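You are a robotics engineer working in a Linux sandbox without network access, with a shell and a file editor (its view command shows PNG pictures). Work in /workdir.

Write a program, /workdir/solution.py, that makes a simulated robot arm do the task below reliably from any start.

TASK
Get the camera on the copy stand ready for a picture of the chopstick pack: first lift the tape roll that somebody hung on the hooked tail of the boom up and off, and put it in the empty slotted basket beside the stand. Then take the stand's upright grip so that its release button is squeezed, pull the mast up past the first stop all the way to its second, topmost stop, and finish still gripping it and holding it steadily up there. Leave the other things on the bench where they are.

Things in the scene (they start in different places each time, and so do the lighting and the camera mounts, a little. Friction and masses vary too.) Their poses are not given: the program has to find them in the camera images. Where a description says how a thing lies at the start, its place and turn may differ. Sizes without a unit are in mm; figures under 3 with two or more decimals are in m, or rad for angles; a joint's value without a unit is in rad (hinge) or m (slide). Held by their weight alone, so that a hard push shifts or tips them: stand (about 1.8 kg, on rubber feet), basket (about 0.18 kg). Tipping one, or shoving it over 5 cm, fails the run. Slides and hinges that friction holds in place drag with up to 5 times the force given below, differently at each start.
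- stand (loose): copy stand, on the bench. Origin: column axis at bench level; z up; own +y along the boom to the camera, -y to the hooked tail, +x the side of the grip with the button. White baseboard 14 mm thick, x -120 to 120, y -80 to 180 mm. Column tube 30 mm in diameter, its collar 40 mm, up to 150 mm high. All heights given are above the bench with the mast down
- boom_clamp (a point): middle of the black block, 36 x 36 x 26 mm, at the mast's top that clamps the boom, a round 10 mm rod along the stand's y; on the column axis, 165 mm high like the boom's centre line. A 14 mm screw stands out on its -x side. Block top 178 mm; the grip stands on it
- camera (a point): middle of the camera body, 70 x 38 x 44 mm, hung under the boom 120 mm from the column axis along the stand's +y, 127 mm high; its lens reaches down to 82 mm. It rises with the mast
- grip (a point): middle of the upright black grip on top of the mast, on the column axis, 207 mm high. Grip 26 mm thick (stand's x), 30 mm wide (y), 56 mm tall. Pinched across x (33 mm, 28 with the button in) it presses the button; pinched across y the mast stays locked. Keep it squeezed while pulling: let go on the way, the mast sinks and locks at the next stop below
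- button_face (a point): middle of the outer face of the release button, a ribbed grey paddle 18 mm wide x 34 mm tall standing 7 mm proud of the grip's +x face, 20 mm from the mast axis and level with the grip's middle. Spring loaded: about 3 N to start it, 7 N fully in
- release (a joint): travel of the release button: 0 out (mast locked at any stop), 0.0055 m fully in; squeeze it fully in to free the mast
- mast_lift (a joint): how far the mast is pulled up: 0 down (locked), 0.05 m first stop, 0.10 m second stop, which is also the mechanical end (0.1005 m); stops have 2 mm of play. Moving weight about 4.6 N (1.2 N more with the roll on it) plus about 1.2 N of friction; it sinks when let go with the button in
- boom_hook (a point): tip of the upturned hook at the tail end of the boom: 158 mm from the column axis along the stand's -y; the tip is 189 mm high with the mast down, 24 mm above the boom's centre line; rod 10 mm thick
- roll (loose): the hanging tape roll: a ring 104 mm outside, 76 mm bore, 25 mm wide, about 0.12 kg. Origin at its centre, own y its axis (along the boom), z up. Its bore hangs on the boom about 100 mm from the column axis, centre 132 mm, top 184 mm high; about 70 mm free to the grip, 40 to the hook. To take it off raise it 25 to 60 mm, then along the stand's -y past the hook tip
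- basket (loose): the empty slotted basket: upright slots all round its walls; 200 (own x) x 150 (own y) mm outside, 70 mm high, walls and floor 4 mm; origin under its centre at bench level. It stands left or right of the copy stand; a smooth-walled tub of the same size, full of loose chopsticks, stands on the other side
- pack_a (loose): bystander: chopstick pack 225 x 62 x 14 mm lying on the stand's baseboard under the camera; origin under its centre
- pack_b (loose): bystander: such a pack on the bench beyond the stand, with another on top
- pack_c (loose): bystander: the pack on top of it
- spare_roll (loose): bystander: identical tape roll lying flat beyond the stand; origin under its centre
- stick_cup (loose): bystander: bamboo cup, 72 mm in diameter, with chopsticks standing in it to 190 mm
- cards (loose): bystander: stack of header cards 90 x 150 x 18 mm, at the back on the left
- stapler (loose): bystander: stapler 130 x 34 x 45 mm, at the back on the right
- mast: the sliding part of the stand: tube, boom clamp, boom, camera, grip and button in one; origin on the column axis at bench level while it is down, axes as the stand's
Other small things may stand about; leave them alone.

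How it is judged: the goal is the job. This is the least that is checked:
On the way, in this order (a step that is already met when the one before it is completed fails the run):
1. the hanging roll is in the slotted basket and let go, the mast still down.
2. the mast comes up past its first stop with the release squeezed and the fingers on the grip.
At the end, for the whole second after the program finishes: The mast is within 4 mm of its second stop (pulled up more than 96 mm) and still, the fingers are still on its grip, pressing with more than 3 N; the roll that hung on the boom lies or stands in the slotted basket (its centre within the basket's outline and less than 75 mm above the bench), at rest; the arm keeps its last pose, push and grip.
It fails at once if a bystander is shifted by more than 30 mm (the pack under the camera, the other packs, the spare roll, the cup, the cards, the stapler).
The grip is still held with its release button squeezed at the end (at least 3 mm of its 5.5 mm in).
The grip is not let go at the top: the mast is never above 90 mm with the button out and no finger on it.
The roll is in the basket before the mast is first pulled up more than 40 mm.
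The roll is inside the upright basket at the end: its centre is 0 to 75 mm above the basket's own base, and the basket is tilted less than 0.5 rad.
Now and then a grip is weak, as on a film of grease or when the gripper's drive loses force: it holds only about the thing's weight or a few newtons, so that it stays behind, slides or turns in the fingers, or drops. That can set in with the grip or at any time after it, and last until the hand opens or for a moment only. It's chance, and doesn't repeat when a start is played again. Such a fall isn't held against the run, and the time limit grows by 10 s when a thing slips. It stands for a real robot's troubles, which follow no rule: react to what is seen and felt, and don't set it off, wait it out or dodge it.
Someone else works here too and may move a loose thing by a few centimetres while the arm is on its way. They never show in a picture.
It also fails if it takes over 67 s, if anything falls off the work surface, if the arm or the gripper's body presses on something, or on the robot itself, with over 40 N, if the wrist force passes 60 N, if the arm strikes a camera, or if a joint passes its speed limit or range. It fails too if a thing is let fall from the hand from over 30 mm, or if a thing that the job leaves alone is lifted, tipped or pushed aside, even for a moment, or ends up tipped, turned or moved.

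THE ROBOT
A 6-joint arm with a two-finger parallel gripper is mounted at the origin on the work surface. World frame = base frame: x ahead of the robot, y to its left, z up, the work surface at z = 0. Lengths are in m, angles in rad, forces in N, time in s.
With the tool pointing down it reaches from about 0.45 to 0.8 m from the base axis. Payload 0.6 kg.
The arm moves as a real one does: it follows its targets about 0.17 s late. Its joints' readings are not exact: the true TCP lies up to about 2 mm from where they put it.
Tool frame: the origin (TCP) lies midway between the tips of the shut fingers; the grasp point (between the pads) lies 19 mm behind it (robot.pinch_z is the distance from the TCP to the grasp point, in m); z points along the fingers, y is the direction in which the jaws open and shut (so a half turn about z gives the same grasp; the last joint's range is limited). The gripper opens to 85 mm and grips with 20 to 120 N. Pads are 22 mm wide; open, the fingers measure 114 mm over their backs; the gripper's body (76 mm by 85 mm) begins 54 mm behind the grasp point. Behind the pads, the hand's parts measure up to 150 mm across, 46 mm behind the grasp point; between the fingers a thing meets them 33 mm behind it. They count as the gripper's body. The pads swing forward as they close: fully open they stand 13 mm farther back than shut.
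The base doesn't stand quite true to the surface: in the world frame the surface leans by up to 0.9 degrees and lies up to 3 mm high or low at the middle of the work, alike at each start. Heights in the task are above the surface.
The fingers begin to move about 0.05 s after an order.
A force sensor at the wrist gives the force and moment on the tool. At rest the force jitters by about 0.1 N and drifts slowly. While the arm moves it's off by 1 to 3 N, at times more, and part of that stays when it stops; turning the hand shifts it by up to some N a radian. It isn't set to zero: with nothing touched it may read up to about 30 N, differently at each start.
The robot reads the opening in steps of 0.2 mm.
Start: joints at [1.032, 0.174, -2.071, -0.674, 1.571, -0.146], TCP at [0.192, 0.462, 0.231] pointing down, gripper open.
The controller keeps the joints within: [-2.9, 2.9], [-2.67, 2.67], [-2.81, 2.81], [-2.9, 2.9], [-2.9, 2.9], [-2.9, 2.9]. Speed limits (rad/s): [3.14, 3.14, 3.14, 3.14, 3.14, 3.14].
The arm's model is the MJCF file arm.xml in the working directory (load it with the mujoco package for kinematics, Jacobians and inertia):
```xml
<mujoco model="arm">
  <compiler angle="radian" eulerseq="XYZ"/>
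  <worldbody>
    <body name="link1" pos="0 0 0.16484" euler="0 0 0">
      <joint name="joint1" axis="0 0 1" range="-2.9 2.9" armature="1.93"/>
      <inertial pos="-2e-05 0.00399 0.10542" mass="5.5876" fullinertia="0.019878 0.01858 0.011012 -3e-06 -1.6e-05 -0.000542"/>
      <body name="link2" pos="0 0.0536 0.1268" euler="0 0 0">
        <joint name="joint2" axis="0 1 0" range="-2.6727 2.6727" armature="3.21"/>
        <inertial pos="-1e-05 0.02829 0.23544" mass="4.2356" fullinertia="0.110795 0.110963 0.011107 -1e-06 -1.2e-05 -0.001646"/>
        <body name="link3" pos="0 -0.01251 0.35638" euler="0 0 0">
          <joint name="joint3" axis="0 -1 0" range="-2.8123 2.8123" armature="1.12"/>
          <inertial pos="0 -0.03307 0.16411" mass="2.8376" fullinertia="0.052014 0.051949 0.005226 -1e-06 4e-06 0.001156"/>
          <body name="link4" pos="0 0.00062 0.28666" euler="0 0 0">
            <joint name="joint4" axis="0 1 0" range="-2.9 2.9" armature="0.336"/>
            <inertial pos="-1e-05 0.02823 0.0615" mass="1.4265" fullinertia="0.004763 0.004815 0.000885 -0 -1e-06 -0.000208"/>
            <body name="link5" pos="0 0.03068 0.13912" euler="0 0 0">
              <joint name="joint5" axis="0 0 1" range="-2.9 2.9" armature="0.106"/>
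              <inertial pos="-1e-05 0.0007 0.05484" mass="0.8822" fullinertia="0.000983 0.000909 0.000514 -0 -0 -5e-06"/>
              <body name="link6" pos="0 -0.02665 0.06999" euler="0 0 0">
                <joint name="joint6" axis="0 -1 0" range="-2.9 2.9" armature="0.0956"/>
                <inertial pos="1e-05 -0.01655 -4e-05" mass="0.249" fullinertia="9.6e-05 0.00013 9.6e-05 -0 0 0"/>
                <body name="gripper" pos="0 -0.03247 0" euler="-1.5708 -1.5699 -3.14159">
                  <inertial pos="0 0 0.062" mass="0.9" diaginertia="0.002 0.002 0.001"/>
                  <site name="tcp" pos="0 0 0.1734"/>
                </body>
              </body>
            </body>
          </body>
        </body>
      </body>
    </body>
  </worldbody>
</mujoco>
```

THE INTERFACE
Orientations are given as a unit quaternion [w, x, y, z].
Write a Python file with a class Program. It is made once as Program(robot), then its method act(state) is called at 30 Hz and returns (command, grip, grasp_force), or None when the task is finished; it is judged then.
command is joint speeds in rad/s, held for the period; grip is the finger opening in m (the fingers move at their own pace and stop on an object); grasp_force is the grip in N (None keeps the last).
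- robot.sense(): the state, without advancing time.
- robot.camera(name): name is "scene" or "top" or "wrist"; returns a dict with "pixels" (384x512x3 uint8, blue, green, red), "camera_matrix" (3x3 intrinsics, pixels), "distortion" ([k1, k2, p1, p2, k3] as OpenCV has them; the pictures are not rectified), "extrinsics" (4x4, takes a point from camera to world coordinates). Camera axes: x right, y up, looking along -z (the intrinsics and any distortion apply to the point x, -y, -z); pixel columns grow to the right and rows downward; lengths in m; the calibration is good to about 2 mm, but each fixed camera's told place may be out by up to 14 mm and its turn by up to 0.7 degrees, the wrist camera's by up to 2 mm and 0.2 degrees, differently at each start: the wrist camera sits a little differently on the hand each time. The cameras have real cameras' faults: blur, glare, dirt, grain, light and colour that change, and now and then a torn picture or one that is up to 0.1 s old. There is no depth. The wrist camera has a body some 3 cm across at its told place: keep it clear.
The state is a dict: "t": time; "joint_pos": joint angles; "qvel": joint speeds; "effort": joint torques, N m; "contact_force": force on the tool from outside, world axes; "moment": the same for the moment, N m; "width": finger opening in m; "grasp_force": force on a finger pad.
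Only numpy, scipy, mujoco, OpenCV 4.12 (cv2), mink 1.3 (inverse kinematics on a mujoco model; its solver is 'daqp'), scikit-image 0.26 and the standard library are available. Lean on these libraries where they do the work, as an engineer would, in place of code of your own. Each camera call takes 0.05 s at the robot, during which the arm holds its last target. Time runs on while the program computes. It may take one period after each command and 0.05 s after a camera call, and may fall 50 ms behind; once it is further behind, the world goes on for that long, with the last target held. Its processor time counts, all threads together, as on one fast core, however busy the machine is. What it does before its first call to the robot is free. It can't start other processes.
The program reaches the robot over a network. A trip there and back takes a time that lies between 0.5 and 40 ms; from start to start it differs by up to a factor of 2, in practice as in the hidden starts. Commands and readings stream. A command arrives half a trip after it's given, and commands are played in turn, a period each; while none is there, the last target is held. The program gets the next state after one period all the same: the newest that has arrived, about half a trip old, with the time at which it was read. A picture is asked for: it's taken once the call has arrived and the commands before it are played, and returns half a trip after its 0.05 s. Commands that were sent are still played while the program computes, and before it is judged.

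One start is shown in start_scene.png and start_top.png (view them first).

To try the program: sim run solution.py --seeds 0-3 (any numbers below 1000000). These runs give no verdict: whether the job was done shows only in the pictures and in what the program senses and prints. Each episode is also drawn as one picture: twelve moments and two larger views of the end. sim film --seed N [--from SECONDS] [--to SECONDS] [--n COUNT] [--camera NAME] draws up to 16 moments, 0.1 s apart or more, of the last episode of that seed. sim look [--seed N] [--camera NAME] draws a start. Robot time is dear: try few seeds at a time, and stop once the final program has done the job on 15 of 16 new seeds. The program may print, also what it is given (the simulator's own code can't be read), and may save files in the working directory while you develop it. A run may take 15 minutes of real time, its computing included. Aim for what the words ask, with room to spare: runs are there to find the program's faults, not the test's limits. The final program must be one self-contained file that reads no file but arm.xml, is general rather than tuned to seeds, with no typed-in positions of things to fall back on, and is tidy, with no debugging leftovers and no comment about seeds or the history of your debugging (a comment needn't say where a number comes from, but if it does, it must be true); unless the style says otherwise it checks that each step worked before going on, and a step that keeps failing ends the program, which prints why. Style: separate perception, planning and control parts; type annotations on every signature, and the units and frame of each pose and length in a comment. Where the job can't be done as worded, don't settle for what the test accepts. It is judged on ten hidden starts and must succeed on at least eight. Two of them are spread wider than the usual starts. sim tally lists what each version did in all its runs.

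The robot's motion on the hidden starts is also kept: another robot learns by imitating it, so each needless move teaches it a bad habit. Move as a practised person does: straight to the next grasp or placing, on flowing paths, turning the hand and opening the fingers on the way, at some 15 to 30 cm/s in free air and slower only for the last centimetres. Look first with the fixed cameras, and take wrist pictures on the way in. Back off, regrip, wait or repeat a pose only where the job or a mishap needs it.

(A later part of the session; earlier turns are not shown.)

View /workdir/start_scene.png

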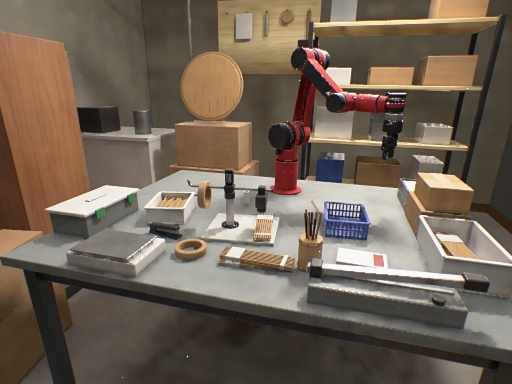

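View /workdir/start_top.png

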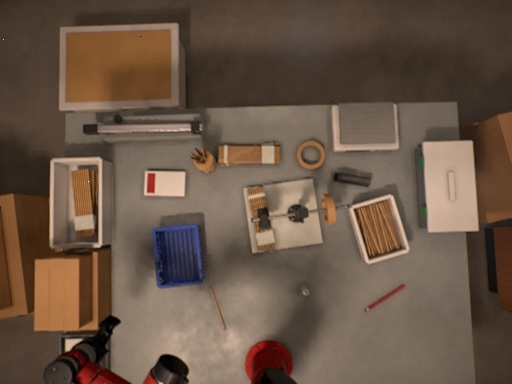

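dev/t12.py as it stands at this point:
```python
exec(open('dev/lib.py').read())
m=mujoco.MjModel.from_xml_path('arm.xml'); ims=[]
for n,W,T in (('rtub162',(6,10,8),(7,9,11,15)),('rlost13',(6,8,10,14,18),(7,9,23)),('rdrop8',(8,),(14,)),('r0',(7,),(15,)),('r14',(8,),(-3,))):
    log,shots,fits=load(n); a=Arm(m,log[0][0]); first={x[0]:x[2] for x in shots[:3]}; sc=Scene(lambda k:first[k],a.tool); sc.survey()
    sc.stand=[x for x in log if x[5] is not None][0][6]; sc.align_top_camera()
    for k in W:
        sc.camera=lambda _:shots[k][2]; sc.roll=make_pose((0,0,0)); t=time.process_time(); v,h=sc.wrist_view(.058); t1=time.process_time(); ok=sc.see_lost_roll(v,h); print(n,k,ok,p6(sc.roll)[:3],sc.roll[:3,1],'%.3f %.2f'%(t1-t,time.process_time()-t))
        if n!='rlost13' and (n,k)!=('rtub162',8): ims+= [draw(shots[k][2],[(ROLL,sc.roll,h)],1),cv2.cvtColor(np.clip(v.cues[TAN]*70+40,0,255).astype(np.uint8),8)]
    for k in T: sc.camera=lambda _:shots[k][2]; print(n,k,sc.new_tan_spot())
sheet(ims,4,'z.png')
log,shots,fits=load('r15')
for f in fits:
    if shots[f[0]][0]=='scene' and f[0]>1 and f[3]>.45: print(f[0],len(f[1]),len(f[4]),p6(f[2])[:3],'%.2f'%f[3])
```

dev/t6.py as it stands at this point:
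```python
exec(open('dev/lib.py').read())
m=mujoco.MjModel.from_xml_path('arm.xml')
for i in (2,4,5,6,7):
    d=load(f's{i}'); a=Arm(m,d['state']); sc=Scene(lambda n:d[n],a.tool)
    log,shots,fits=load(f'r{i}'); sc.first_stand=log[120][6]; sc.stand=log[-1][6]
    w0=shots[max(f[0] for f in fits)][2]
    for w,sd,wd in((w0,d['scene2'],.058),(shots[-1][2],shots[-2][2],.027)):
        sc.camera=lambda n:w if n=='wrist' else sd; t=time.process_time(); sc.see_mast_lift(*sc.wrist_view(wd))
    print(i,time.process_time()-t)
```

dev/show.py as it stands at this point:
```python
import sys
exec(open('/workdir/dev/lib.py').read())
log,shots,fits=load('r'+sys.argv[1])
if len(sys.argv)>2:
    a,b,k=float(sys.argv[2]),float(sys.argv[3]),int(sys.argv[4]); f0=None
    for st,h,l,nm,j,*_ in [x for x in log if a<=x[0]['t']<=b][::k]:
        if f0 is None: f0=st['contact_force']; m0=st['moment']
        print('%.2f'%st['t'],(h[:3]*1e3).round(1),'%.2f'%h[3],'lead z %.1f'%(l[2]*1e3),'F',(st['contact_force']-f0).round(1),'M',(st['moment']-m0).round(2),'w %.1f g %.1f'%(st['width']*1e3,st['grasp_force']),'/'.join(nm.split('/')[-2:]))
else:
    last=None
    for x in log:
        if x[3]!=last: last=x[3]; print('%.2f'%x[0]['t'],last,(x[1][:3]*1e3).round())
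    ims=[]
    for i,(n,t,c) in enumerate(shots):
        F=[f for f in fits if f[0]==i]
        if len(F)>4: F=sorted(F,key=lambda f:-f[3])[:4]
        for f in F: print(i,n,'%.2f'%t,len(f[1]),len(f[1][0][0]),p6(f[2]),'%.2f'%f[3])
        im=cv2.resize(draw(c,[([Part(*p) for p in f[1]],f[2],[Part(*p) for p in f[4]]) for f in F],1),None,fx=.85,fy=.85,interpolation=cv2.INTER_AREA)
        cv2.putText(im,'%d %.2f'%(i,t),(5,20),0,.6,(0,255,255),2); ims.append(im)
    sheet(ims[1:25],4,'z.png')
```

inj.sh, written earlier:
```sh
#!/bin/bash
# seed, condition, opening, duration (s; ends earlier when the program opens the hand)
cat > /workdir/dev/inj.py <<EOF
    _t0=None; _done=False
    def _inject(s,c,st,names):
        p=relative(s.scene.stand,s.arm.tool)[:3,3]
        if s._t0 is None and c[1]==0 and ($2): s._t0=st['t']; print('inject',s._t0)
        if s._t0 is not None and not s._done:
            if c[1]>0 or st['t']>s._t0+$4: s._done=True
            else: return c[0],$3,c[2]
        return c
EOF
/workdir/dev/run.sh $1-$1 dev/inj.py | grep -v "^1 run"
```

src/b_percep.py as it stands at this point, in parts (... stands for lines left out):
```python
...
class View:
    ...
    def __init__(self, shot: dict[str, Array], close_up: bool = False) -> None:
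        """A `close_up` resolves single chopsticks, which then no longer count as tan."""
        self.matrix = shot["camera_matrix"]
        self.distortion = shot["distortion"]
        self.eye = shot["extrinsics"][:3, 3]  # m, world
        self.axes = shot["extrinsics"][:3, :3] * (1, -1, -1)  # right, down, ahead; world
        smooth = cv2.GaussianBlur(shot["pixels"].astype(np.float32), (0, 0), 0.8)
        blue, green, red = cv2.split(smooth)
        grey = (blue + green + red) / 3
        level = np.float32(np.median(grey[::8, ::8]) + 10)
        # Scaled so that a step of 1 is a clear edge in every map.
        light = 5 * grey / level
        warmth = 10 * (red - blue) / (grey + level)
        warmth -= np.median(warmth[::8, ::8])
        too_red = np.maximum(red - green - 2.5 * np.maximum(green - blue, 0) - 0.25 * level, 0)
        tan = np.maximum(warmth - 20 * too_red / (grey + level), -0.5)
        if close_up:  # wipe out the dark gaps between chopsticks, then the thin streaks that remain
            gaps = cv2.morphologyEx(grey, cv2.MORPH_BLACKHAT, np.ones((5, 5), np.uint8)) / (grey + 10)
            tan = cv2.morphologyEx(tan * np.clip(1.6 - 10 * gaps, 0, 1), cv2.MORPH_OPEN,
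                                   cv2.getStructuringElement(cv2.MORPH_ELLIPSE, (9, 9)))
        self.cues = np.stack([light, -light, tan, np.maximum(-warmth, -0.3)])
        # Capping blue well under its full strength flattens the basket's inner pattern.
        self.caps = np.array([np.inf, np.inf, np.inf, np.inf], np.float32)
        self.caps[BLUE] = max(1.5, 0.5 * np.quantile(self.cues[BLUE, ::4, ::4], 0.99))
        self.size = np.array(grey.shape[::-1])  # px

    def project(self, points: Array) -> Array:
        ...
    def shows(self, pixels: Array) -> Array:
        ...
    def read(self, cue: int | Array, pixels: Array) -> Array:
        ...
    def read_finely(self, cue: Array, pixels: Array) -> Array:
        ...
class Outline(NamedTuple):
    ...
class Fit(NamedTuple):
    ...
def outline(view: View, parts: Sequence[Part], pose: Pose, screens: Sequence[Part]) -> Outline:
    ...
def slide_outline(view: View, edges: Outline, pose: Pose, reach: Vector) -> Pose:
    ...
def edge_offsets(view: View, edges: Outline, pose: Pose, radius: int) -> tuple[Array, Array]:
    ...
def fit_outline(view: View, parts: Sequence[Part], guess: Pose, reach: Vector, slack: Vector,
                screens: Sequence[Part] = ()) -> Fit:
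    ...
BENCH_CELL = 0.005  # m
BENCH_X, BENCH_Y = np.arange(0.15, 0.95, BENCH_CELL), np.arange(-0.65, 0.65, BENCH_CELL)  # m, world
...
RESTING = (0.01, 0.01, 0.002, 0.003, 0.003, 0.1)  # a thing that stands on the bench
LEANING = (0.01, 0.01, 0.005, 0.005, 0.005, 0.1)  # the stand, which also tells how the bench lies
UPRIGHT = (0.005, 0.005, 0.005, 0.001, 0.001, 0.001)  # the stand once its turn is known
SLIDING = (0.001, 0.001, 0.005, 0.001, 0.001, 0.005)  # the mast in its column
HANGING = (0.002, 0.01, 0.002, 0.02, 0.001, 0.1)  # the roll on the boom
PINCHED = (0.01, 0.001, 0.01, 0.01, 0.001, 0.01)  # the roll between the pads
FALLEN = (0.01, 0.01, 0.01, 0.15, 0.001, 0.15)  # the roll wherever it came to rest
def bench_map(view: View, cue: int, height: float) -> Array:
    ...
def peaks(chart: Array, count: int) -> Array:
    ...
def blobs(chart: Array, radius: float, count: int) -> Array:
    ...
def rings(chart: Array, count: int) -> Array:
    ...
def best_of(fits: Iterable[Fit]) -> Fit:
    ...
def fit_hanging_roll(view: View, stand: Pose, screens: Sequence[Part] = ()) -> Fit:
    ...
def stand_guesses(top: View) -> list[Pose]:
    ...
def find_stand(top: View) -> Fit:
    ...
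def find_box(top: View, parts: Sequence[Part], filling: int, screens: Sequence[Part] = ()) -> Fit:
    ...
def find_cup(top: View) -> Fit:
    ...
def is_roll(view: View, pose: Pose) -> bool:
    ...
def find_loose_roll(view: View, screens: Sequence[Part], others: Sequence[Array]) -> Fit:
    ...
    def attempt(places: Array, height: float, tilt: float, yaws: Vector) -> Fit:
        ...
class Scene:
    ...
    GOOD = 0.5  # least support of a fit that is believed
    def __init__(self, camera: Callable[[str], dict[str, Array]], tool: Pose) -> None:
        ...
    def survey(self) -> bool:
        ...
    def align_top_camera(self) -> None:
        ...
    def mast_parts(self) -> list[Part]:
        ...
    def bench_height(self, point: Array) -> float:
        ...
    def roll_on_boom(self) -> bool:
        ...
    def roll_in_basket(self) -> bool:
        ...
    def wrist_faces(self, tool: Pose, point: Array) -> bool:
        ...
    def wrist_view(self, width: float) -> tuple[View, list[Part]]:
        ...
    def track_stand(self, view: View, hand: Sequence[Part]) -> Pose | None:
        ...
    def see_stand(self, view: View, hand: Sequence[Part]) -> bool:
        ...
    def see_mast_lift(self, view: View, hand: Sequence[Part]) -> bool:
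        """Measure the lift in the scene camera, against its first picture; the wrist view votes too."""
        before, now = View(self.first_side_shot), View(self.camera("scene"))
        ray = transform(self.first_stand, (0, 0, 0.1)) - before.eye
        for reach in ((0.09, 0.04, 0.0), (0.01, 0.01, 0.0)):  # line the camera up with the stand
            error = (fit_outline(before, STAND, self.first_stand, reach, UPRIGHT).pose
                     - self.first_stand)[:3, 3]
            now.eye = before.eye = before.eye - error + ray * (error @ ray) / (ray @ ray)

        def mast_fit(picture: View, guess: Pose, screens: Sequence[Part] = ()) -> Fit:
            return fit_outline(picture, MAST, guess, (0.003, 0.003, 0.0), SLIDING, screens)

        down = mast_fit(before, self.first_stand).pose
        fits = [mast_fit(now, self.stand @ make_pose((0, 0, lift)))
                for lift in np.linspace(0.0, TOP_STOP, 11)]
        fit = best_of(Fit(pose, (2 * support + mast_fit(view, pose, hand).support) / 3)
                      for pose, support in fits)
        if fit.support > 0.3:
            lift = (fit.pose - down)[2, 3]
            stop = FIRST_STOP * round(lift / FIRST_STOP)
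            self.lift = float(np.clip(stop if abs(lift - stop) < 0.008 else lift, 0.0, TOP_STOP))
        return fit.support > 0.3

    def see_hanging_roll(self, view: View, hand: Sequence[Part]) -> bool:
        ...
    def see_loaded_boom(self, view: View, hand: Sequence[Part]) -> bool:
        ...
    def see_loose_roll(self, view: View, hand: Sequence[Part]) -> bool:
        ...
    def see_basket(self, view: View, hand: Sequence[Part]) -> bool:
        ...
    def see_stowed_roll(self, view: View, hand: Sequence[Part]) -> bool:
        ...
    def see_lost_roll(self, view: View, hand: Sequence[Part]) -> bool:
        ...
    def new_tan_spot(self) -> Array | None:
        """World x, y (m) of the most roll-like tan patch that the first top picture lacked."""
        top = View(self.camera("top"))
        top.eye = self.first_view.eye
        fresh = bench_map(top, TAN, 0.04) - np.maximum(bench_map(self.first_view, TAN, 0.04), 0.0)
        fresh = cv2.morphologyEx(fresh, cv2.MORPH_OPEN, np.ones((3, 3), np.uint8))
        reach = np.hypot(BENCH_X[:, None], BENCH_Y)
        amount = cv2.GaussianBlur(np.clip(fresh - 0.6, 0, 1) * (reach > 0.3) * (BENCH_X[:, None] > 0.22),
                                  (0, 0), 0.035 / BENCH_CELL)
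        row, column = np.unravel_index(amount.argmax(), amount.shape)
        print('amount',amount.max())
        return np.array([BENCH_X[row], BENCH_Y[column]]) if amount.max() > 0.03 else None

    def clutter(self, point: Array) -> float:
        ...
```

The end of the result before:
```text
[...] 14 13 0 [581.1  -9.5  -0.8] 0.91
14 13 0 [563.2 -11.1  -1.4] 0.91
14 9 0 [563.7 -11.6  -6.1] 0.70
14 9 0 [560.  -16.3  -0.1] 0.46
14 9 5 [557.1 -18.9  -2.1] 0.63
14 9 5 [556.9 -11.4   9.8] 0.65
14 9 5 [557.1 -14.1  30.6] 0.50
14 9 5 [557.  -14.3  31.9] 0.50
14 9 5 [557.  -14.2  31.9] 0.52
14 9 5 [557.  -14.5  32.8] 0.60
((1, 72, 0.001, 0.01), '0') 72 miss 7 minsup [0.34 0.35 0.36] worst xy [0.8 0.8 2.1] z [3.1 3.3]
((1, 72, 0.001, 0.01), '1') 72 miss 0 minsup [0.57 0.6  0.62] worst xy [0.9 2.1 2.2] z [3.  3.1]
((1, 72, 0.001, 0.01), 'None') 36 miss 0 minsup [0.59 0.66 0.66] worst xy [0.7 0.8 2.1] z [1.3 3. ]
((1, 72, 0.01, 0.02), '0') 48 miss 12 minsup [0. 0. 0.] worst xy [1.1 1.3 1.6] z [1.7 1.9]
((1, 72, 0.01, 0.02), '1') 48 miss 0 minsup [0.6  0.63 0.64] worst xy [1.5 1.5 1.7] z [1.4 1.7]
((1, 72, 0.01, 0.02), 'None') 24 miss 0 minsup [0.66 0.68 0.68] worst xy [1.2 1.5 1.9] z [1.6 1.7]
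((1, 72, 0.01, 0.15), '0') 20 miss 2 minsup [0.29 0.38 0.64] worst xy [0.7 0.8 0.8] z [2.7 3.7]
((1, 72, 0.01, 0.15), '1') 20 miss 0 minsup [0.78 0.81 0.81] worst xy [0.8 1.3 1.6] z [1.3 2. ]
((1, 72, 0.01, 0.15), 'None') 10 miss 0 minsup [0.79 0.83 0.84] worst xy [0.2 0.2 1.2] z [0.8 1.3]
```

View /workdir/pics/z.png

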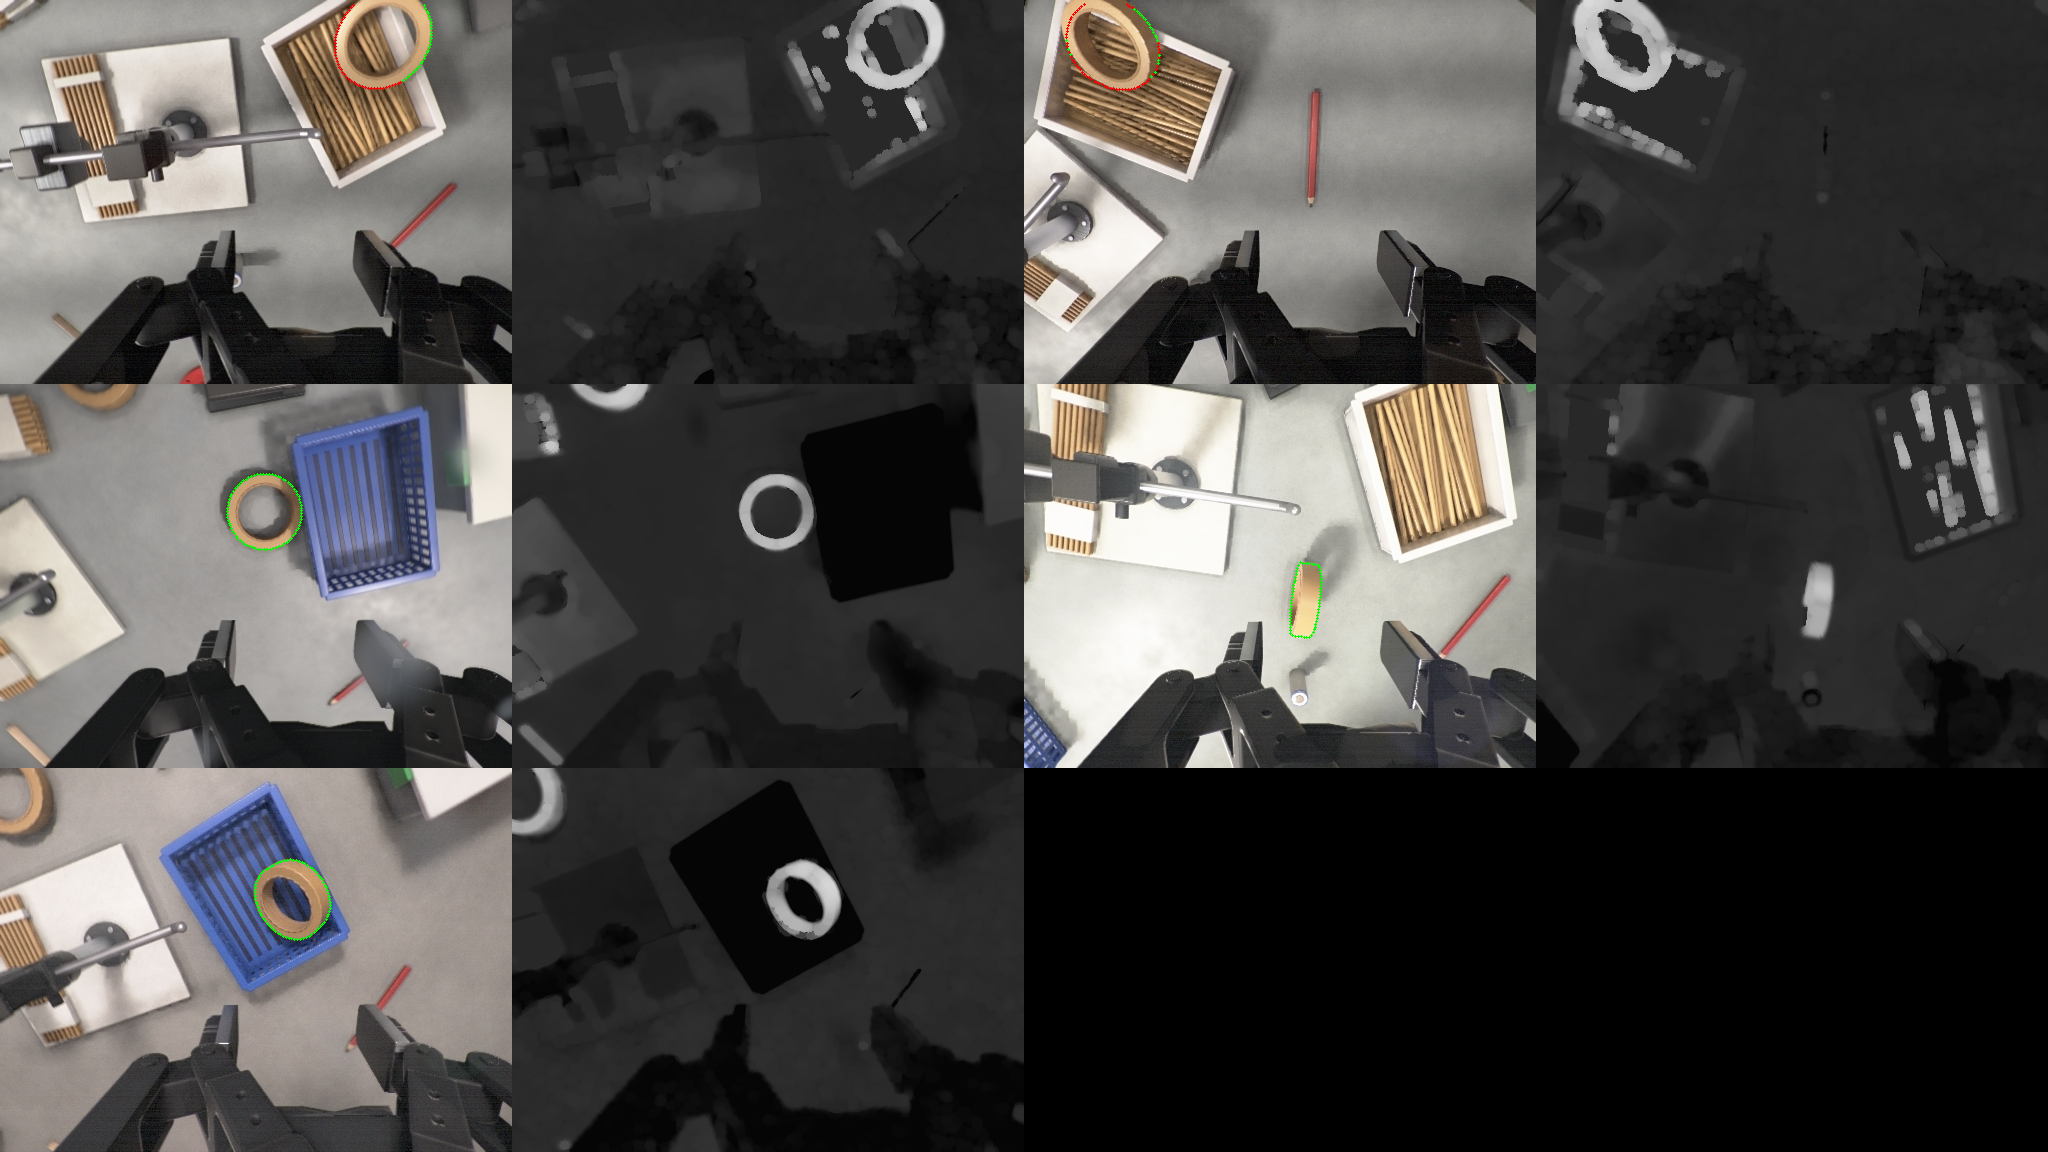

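```bash
cd /workdir; sed -i "/print('amount'/d; s/MORPH_ELLIPSE, (9, 9)/MORPH_ELLIPSE, (7, 7)/; s/amount.max() > 0.03/amount.max() > 0.04/" src/b_percep.py; OMP_NUM_THREADS=1 python dev/t12.py | grep -e True -e False
sed -i 's/^        if fit.support > 0.3:/        print("%.1f %.1f"%(1e3*(fit.pose - down)[2, 3],1e3*(fit.pose - self.stand)[2, 3]))\n&/' src/b_percep.py; sed -i 's/(2,4,5,6,7)/(0,2,4,5,6,7,11,14,15,17)/; s/log\[120\]/log[115]/' dev/t6.py; OMP_NUM_THREADS=1 python dev/t6.py | paste - - -; sed -i '/print("%.1f/d' src/b_percep.py
dev/inj.sh 162 "'set_roll_down' in names and p[1]<-0.192" 0.035 0.25; python dev/show.py 162 | tail -22
```

```bash
cd /workdir; cat src/d_control.py src/e_task.py
```

```text
rtub162 6 True [ 506.8 -417.6   68.5] [-0.2144  0.1521  0.9648] 0.010 0.81
rtub162 10 True [ 519.9 -417.5   37.2] [-0.3095 -0.0957  0.9461] 0.006 0.91
rtub162 8 False [0. 0. 0.] [0. 1. 0.] 0.007 0.43
rlost13 6 False [0. 0. 0.] [0. 1. 0.] 0.008 1.00
rlost13 8 False [0. 0. 0.] [0. 1. 0.] 0.004 0.58
rlost13 10 False [0. 0. 0.] [0. 1. 0.] 0.004 0.92
rlost13 14 False [0. 0. 0.] [0. 1. 0.] 0.004 0.78
rlost13 18 False [0. 0. 0.] [0. 1. 0.] 0.004 1.14
rdrop8 8 True [ 529.3 -324.8    8.7] [0.0952 0.0915 0.9912] 0.007 0.14
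r0 7 True [ 397.1 -207.7   44.3] [-0.5844 -0.8115 -0.009 ] 0.008 0.43
r14 8 True [ 452.4 -387.2   36.3] [0.0083 0.7168 0.6973] 0.004 0.45
0.6 1.7	101.8 102.9	0 0.099674879
0.2 -4.7	103.0 98.2	2 0.09314473499999998
-0.7 -5.2	97.1 92.6	4 0.08856119299999998
4.7 -0.7	106.2 100.8	5 0.08649519400000005
0.6 -3.8	104.2 99.7	6 0.08113919100000011
-1.2 -1.9	104.5 103.7	7 0.08488884200000002
-1.1 -4.9	99.6 95.8	11 0.08417551299999992
0.3 -3.3	107.7 104.1	14 0.08130373200000007
0.5 -5.5	104.1 98.2	15 0.08615359299999992
-1.6 -6.0	109.7 105.3	17 0.08794288399999983
seed 162: ran (24.89 s, 0.53 s of it while the program computed)
  peaks (forces smoothed over 0.04 s; joint_speed as a share of its limit): {'wrist_N': 16.1, 'joint_speed': 0.48}; upsets: ['basket was moved 27 mm at 14.8 s']
  printed:
    inject 6.1417
    At 6.7 s the roll slipped out of the fingers; trying again.
    Done: the roll is in the basket and the mast is held at its top stop.
    drift in last 0.70 s [ 0.3 -0.5 -0.1] w 0.0268 pull 11.2
seed 162 drawn, picture: /workdir/pics/film_40_162.png
6 wrist 8.11 1 12 [ 467.  -376.8   -0.7   -0.     0.     9. ] 0.93
6 wrist 8.11 1 72 [ 490.9 -407.    64.4  -43.2  -29.1  -56.6] 0.92
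6 wrist 8.11 13 4 [ 491.  -143.3   -2.6   -0.3   -0.2  -15.2] 0.91
7 wrist 9.38 1 72 [ 491.6 -408.7   67.2   14.8  -53.3   14.6] 0.75
8 wrist 9.91 1 72 [ 491.2 -409.9   64.2   10.8  -50.    10.5] 0.58
9 wrist 10.00 1 72 [ 491.5 -410.    63.4    3.8  -51.7    3.8] 0.57
10 wrist 14.97 1 72 [565.2 333.2 157.3   3.8 -57.1   3.8] 0.74
10 wrist 14.97 1 72 [566.  333.1 154.3   3.8 -57.1   3.8] 0.73
10 wrist 14.97 1 72 [574.  335.  129.4   3.8 -57.1   3.8] 0.21
10 wrist 14.97 1 12 [546.  449.6   0.   -0.   -0.   -0.5] 0.00
11 wrist 15.07 1 72 [567.4 358.2 149.2   3.9 -57.1   3.9] 0.79
11 wrist 15.07 1 72 [568.5 358.2 145.5   3.9 -57.1   3.9] 0.49
11 wrist 15.07 1 72 [576.3 360.6 119.9   3.9 -57.1   3.9] 0.21
11 wrist 15.07 1 12 [544.1 469.   -0.    0.    0.   -1.3] 0.69
12 wrist 15.50 1 72 [573.6 446.4 114.5   3.8 -57.2   3.8] 0.70
12 wrist 15.50 1 72 [577.9 448.2 105.5   3.8 -57.2   3.8] 0.48
12 wrist 15.50 1 72 [582.3 449.3  85.2   3.8 -57.2   3.8] 0.31
12 wrist 15.50 1 12 [537.8 466.5   1.1   0.   -0.   -1.4] 0.93
13 wrist 17.13 1 12 [538.9 467.2   1.2   0.   -0.1  -1.5] 0.95
13 wrist 17.13 1 72 [568.6 463.5  16.3   3.7 -56.3   3.7] 0.76
14 wrist 19.23 13 4 [ 487.7 -146.4   -2.8   -0.1   -0.5  -15.1] 0.87
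15 wrist 19.69 13 4 [ 488.4 -145.7   -2.5   -0.1    0.1  -15.3] 0.87
```

```text
# ======================================================================================
# Control
# ======================================================================================

PERIOD = 1 / 30  # s
START_JOINTS = np.array([1.032, 0.174, -2.071, -0.674, 1.571, -0.146])  # rad, the first targets
Command = tuple[Array, float, float]  # joint speeds (rad/s), opening (m), grip force (N)
State = dict[str, Any]


def timed_path(start: Hand, waypoints: Sequence[Waypoint]) -> Array:
    """Hand poses one period apart along the waypoints, with the corners rounded."""
    turn_speed = 1.5  # rad/s
    corners = [start, *(waypoint.hand for waypoint in waypoints), waypoints[-1].hand]
    knots, times = [start], [0.0]
    for before, (corner, speed, blend), after in zip(corners, waypoints, corners[2:]):
        enter, leave = (side * min(0.5, blend / (np.linalg.norm(side[:3]) + 1e-9))
                        for side in (before - corner, after - corner))
        for share in np.linspace(0, 1, 7):
            knot = corner + (1 - share) ** 2 * enter + share ** 2 * leave
            step = knot - knots[-1]
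            times.append(times[-1] + max(np.linalg.norm(step[:3]) / speed,
                                         np.linalg.norm(step[3:]) / turn_speed, 1e-9))
            knots.append(knot)
    ticks = PERIOD * np.arange(1, times[-1] / PERIOD + 1)
    return np.transpose([np.interp(ticks, times, values) for values in np.transpose(knots)])


class Arm:
    """Steers the hand after a lead point. Averaging the lead's recent track eases every change."""

    SMOOTHING = np.hanning(13)[1:-1]
    MAX_JOINT_SPEED = 2.4  # rad/s
    GRIP_FORCE = 30.0  # N

    def __init__(self, model: mujoco.MjModel, state: State) -> None:
        self.ordered = mink.Configuration(model, START_JOINTS)
        self.sensed = mink.Configuration(model)
        self.task = mink.FrameTask("tcp", "site", position_cost=1.0, orientation_cost=0.06)
        model.joint("joint3").range[1] = -0.4  # rad; at full reach the hand leans, the elbow stays bent
        self.limits = [mink.ConfigurationLimit(model, min_distance_from_limits=0.05)]
        self.forces: deque[Array] = deque(maxlen=24)  # N, world; the newest last
        self.opening = OPENING  # m, as ordered
        self.update(state)
        self.rest_at(hand_at(self.ordered.get_transform_frame_to_world("tcp", "site").as_matrix()))

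    def update(self, state: State) -> None:
        self.time, self.width, self.pad_force = state["t"], state["width"], state["grasp_force"]
        self.sensed.update(state["joint_pos"])
        self.tool = self.sensed.get_transform_frame_to_world("tcp", "site").as_matrix()
        self.hand = hand_at(self.tool)
        self.forces.append(state["contact_force"])

    def rest_at(self, hand: Hand) -> None:
        """Drop the path and aim for this pose at once."""
        self.lead, self.path = hand, np.empty((0, 6))
        self.track = np.tile(hand, (len(self.SMOOTHING), 1))
        self.pending = np.zeros(6)  # the part of a path shift that is still to be eased in
        self.idle = 0  # periods since the path ran out

    def halt(self) -> None:
        """Stop on contact: aim back at where the hand was last sensed."""
        self.rest_at(self.hand)

    def brake(self) -> None:
        """Stop about where the lagging hand will coast to anyway."""
        self.rest_at(0.4 * self.hand + 0.6 * self.target())

    def target(self) -> Hand:
        return np.average(self.track, axis=0, weights=self.SMOOTHING) - self.pending

    def follow(self, waypoints: Sequence[Waypoint]) -> None:
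        self.path = timed_path(self.lead, waypoints)

    def shift_path(self, change: Hand) -> None:
        """Ease the motion under way over by a small change of pose."""
        self.lead, self.path, self.track = self.lead + change, self.path + change, self.track + change
        self.pending = self.pending + change

    def distance_to(self, hand: Hand) -> float:
        """From the sensed TCP (m)."""
        return float(np.linalg.norm((hand - self.hand)[:3]))

    def arrived(self, tolerance: float = 0.004) -> bool:
        """Whether the hand is within `tolerance` (m) of the path's end, or as near as it will get."""
        return not len(self.path) and (self.distance_to(self.lead) < tolerance or self.idle > 30)

    def force(self, count: int = 2) -> Array:
        """The mean of the newest force readings (N, world), offset and all."""
        return np.mean(list(self.forces)[-count:], axis=0)

    def jolt(self) -> Array:
        """How the force has changed from its recent level (N, world)."""
        return self.force() - np.median(self.forces, axis=0)

    def rezero(self) -> None:
        """Take the present force as the level that jolts are measured from."""
        self.forces = deque([self.forces[-1]], maxlen=self.forces.maxlen)

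    def command(self) -> Command:
        """Advance one period along the path."""
        self.idle += 1
        if len(self.path):
            self.lead, self.path, self.idle = self.path[0], self.path[1:], 0
        self.track = np.r_[self.track[1:], [self.lead]]
        self.pending = 0.75 * self.pending
        self.task.set_target(mink.SE3.from_matrix(tool_pose(self.target())))
        speeds = mink.solve_ik(self.ordered, [self.task], PERIOD, "daqp", 1e-6, limits=self.limits)
        speeds /= max(1.0, np.abs(speeds).max() / self.MAX_JOINT_SPEED)
        self.ordered.integrate_inplace(speeds, PERIOD)
        return speeds, self.opening, self.GRIP_FORCE


# ======================================================================================
# The job
# ======================================================================================

Steps = Generator[None, None, None]  # yields once for each control period
Sight = Callable[[View, Sequence[Part]], bool]  # one of Scene's see_... methods


class Mishap(Exception):
    """A step did not work; the message says how."""


class Program:
    """Runs the job as a generator that act() advances by one control period at a time."""

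    TRIES = 4
    BUMP, SNAG, TOUCH = 7.0, 4.0, 2.5  # N: a collision, the roll caught on the hook, a gentle contact

    def __init__(self, robot: Any) -> None:
        model = mujoco.MjModel.from_xml_path("arm.xml")
        self.arm = Arm(model, robot.sense())
        self.scene = Scene(robot.camera, self.arm.tool)
        self.roll_grasp = self.arm.hand  # where the fingers last closed on the roll
        self.last_look = 0.0  # s
        self.unloaded = 0.0  # N, the force's z just before the fingers close on the grip
        self.steps = self.job()

    def act(self, state: State) -> Command | None:
        self.arm.update(state)
        try:
            next(self.steps)
        except StopIteration:
            return None
        except Mishap as mishap:
            print(f"Giving up: {mishap}.")
            return None
        return self.arm.command()

    def job(self) -> Steps:
        if not any(self.scene.survey() for _ in range(self.TRIES)):
            raise Mishap("the top camera does not show the stand and the basket")
        yield from self.persist(self.stow_roll, self.recover_roll)
        yield from self.persist(self.raise_mast, self.recover_mast)
        print("Done: the roll is in the basket and the mast is held at its top stop.")

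    def persist(self, step: Callable[[], Steps], recover: Callable[[], Steps]) -> Steps:
        """Do a step; after a mishap recover and do it again, a few times at most."""
        for attempt in range(1, self.TRIES + 1):
            try:
                if attempt > 1:
                    yield from recover()
                yield from step()
                return
            except Mishap as mishap:
                if attempt == self.TRIES:
                    raise
                print(f"At {self.arm.time:.1f} s {mishap}; trying again.")

    # ---- shared moves ----

    def look(self, sight: Sight) -> bool:
        self.last_look = self.arm.time
        return sight(*self.scene.wrist_view(self.arm.width))

    def wait(self, duration: float) -> Steps:
        for _ in range(round(duration / PERIOD)):
            yield

    def watchful_tick(self) -> Steps:
        """One period of free motion: a Mishap if the hand hits something or loses the roll."""
        arm, scene = self.arm, self.scene
        yield
        jolt = arm.jolt()
        if scene.held is not None:
            scene.roll = arm.tool @ scene.held
            if arm.width < 0.009:
                arm.brake()
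                raise Mishap("the roll slipped out of the fingers")
            if scene.roll_on_boom() and jolt @ scene.stand[:3, 1] > self.SNAG:
                arm.halt()
                raise Mishap("the roll caught on the boom")
        if np.linalg.norm(jolt) > self.BUMP:
            arm.rest_at(arm.hand + np.r_[0.006 * jolt / np.linalg.norm(jolt), 0, 0, 0])
            yield from self.wait(0.4)
            arm.rezero()
            raise Mishap("the hand ran into something")

    def finish_path(self, tolerance: float = 0.004) -> Steps:
        """Go on until the hand is within `tolerance` (m) of the path's end."""
        while not self.arm.arrived(tolerance):
            yield from self.watchful_tick()

    def lower_until_contact(self, limit: float | None = None) -> Steps:
        """Go on along the path until the force's z (N) jumps up, or passes `limit` if one is given."""
        arm = self.arm
        while not arm.arrived(0.002):
            yield
            if (arm.jolt()[2] > self.TOUCH) if limit is None else (arm.force()[2] > limit):
                arm.halt()

    def approach(self, aim: Callable[[], Hand], sight: Sight, opening: float, entry: float,
                 room: float, ending: Callable[[Hand], list[Waypoint]] = slowly_to) -> Steps:
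        """Head for a goal from above, correcting it from wrist pictures taken on the way in.

        Returns after the last picture, with the `ending` of the path still under way. Over the last
        `entry` (m) the hand is beside the thing and may be off sideways by no more than `room` (m).
        """
        arm, scene = self.arm, self.scene
        for _ in range(self.TRIES):
            goal, seen = aim(), False
            arm.follow(route(scene, arm.lead, goal, max(opening, arm.width), 0.0, HOVER)
                       + ending(goal))
            marks = entry + np.array([0.15, 0.035])  # m from the goal: where to take pictures
            while len(marks):
                yield from self.watchful_tick()
                if arm.hand[2] > BASKET_HEIGHT:
                    arm.opening = opening
                distance = arm.distance_to(goal)
                if distance > marks[-1] and arm.arrived():
                    raise Mishap("the goal is out of reach")
                in_view = distance < marks[-1] or scene.wrist_faces(arm.tool, goal[:3] * (1, 1, 0.6))
                if distance > marks[0] or not in_view or arm.time < self.last_look + 0.2:
                    continue
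                found = self.look(sight)
                # A miss or a surprise may be a torn or stale picture, so a second one decides.
                if not found or (seen and size_of(aim() - goal) > room / 2):
                    yield from self.watchful_tick()
                    found = self.look(sight) or found
                marks = marks[marks < distance - 0.02]
                if not found:
                    continue
                change, seen = aim() - goal, True
                if size_of(change) > room + 0.2 * max(0.0, distance - entry - 0.03):
                    arm.brake()
                    break
                arm.shift_path(change)
                goal = goal + change
            else:
                if seen:
                    return
                arm.brake()
                raise Mishap("the wrist camera did not find what the hand was heading for")
        raise Mishap("the goal keeps moving")

    def close_fingers(self, narrowest: float, widest: float, thing: str) -> Steps:
        """Grip, and check that the grip is firm and as wide (m) as the thing should make it."""
        arm = self.arm
        arm.opening = 0.0
        widths = deque([np.inf], maxlen=3)
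        for _ in range(round(1.0 / PERIOD)):
            yield
            widths.append(arm.width)
            if (np.ptp(widths) < 0.0005 and arm.pad_force > arm.GRIP_FORCE / 2
                    and narrowest < arm.width < widest):
                return
        raise Mishap(f"the fingers got no firm hold of {thing}")

    def open_fingers(self, opening: float) -> Steps:
        """Open to `opening` (m); returns once the pads are well off the thing."""
        self.arm.opening = opening
        for _ in range(round(1.0 / PERIOD)):
            if self.arm.width > 0.65 * opening:
                break
            yield
        self.scene.held = None
        self.arm.rezero()

    # ---- the roll ----

    def stow_roll(self) -> Steps:
        if self.scene.held is None:
            if self.scene.roll_in_basket():
                return
            yield from self.unhook_roll() if self.scene.roll_on_boom() else self.pick_up_roll()
        yield from self.set_roll_down()

    def grip_roll(self, thickness: float) -> Steps:
        """Finish the approach and close on a part of the roll that is this thick (m)."""
        yield from self.finish_path(0.008)
        yield from self.close_fingers(thickness - 0.004, thickness + 0.005, "the roll")
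        self.roll_grasp = self.arm.lead
        self.scene.held = relative(self.arm.tool, self.scene.roll)
        self.arm.rezero()

    def unhook_roll(self) -> Steps:
        arm, scene = self.arm, self.scene
        yield from self.approach(lambda: hanging_grasp(scene), scene.see_loaded_boom, OPENING,
                                 entry=0.04, room=0.012)
        scene.align_top_camera()
        yield from self.grip_roll(ROLL_WIDTH)
        as_gripped = scene.held[:3, 3]
        arm.follow(unhooking(scene, self.roll_grasp))
        while arm.distance_to(self.roll_grasp) < 0.028 and len(arm.path):
            yield from self.watchful_tick()
        scene.wrist_view(arm.width)
        if np.linalg.norm(scene.held[:3, 3] - as_gripped) > 0.011:
            arm.brake()
            raise Mishap("the roll slid in the fingers")
        while len(arm.path):
            yield from self.watchful_tick()

    def pick_up_roll(self) -> Steps:
        arm, scene = self.arm, self.scene
        choice, flat = best_fallen_grasp(scene), lies_flat(scene.roll)
        if choice is None:
            raise Mishap("the roll lies where the hand cannot get at it")

        def aim() -> Hand:
            if lies_flat(scene.roll) != flat:
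                raise Mishap("the fallen roll toppled")
            return fallen_grasps(scene)[choice]

        yield from self.approach(aim, scene.see_loose_roll, roll_opening(scene.roll),
                                 entry=0.05, room=0.012)
        yield from self.grip_roll(ROLL_RADIUS - BORE_RADIUS if flat else ROLL_WIDTH)
        arm.follow([Waypoint(arm.lead + 0.09 * UP, 0.15)])
        while len(arm.path):
            yield
        arm.rezero()

    def set_roll_down(self) -> Steps:
        arm, scene = self.arm, self.scene
        spot = BasketSpot(scene, arm.lead[3])
        yield from self.approach(spot.aim, scene.see_basket, 0.0, entry=BASKET_HEIGHT, room=0.035,
                                 ending=touching_down)
        floor = spot.aim()
        while arm.hand[2] > floor[2] + 0.008 and not arm.arrived():
            yield from self.watchful_tick()
        yield from self.lower_until_contact()
        scene.roll = arm.tool @ scene.held
        yield from self.open_fingers(roll_opening(scene.roll))

        # The result is checked on the way to the grip.
        released = arm.lead
        arm.follow(route(scene, released, mast_grasp(scene, released[3]), arm.opening, 0.09, HOVER))
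        while arm.distance_to(released) < 0.06 and len(arm.path):
            yield from self.watchful_tick()
        if not self.look(scene.see_stowed_roll):
            yield from self.wait(0.15)
            if not self.look(scene.see_stowed_roll):
                raise Mishap("the roll is not where it was put")

    def recover_roll(self) -> Steps:
        """Get back to a known state: the roll in hand and clear, or let go of and located."""
        arm, scene = self.arm, self.scene
        if scene.held is not None and arm.width > 0.009:
            if not scene.roll_on_boom():
                arm.follow([Waypoint(arm.lead + max(0.02, 0.22 - arm.lead[2]) * UP, 0.2)])
                yield from self.finish_path()
                return
            above = self.roll_grasp + (arm.lead[2] - self.roll_grasp[2]) * UP
            arm.follow([Waypoint(above, NEAR_SPEED), Waypoint(self.roll_grasp, 0.04)])
            yield from self.lower_until_contact()
        yield from self.open_fingers(roll_opening(scene.roll))
        yield from self.wait(0.5)  # for the roll to come to rest
        if scene.roll_on_boom() and self.look(scene.see_hanging_roll):
            return
        lost_at = scene.roll[:2, 3]
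        for swing in (0.0, 0.5):  # rad; the second takes the arm out of the top camera's way
            if (yield from self.search_from(vantage(lost_at, swing))):
                return
            spot = scene.new_tan_spot()
            if spot is not None and (yield from self.search_from(vantage(spot))):
                return
        raise Mishap("the roll is nowhere to be seen")

    def search_from(self, hand: Hand) -> Generator[None, None, bool]:
        """Move there and tell whether the wrist camera finds the lost roll."""
        arm = self.arm
        arm.follow([*route(self.scene, arm.lead, hand, arm.opening, hand[2] - arm.lead[2], 0.0),
                    Waypoint(hand, FREE_SPEED)])
        yield from self.finish_path()
        return self.look(self.scene.see_lost_roll)

    # ---- the mast ----

    def raise_mast(self) -> Steps:
        arm, scene = self.arm, self.scene
        heading = mast_grasp(scene, arm.path[-1, 3] if len(arm.path) else arm.lead[3])[3]
        yield from self.approach(lambda: mast_grasp(scene, heading), scene.see_stand, OPENING,
                                 entry=0.04, room=0.008)
        yield from self.finish_path()
        self.unloaded = arm.force(4)[2]
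        arm.shift_path(0.003 * UP)  # gives way to the pads, which swing forward as they close
        yield from self.close_fingers(*SQUEEZED, "the grip and its button")
        yield from self.pull_to_top_stop()

    def squeezing(self) -> bool:
        """Whether the fingers are firmly on the grip with its button in."""
        return SQUEEZED[0] < self.arm.width < SQUEEZED[1] and self.arm.pad_force > 10.0

    def pull_to_top_stop(self) -> Steps:
        """Pull until the end stop is felt and stays felt."""
        arm, scene = self.arm, self.scene
        start, travel = np.r_[arm.lead[:2], arm.hand[2], arm.lead[3:]], TOP_STOP - scene.lift
        doubt = 0.001 if scene.lift == 0.0 else 0.007  # m; a lift read from a picture is less sure
        creep = Waypoint(along_mast(scene, start, travel + doubt + 0.015), 0.01)  # allows for slip
        arm.follow([Waypoint(along_mast(scene, start, travel - doubt), NEAR_SPEED), creep])
        pulls = [0.0]  # N, while the mast slides
        held_since = None  # s
        while held_since is None or arm.time < held_since + 0.35:
            yield
            pull, left = self.unloaded - arm.force()[2], travel - (arm.hand[2] - start[2])
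            sliding = np.quantile(pulls, 0.7)
            if not self.squeezing():
                arm.brake()
                raise Mishap("the fingers lost their squeeze on the button")
            if held_since is not None:
                if pull < sliding - 1.5:  # the grip gave a little
                    held_since = None
                    arm.follow([creep])
            elif left < doubt + 0.001 and pull > max(sliding, 5.5) + self.TOUCH:
                held_since = arm.time
                arm.rest_at(along_mast(scene, start, travel - left - 0.0003))
            elif pull > 17.0:
                arm.halt()
                raise Mishap("the mast jammed below its top stop")
            elif arm.arrived(0.002):
                raise Mishap("the mast's top stop was not felt")
            elif left > 0.0:
                pulls.append(pull)

    def measure_lift(self) -> Steps:
        yield from self.wait(0.35)  # for the mast to come to rest
        if not self.look(self.scene.see_mast_lift):
            raise Mishap("the mast's height cannot be made out")

    def recover_mast(self) -> Steps:
        """Get the fingers open round or above the grip, never letting go of it near the top."""
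        arm, scene = self.arm, self.scene
        near_top = 0.08  # m of lift
        if arm.opening > 0.0:
            arm.follow([Waypoint(arm.lead + 0.05 * UP, NEAR_SPEED)])
            yield from self.finish_path()
        else:
            yield from self.measure_lift()
            if self.squeezing() or scene.lift > near_top:
                rest = FIRST_STOP + 0.01 if scene.lift > FIRST_STOP + 0.01 else 0.0
                arm.follow([Waypoint(along_mast(scene, arm.lead, rest - scene.lift), 0.04)])
                yield from self.lower_until_contact(self.unloaded + self.BUMP)
            if scene.lift > near_top:
                yield from self.measure_lift()
            if scene.lift > near_top:
                raise Mishap("the mast stays near the top, where it must not be let go")
            yield from self.open_fingers(OPENING)
        yield from self.measure_lift()
```

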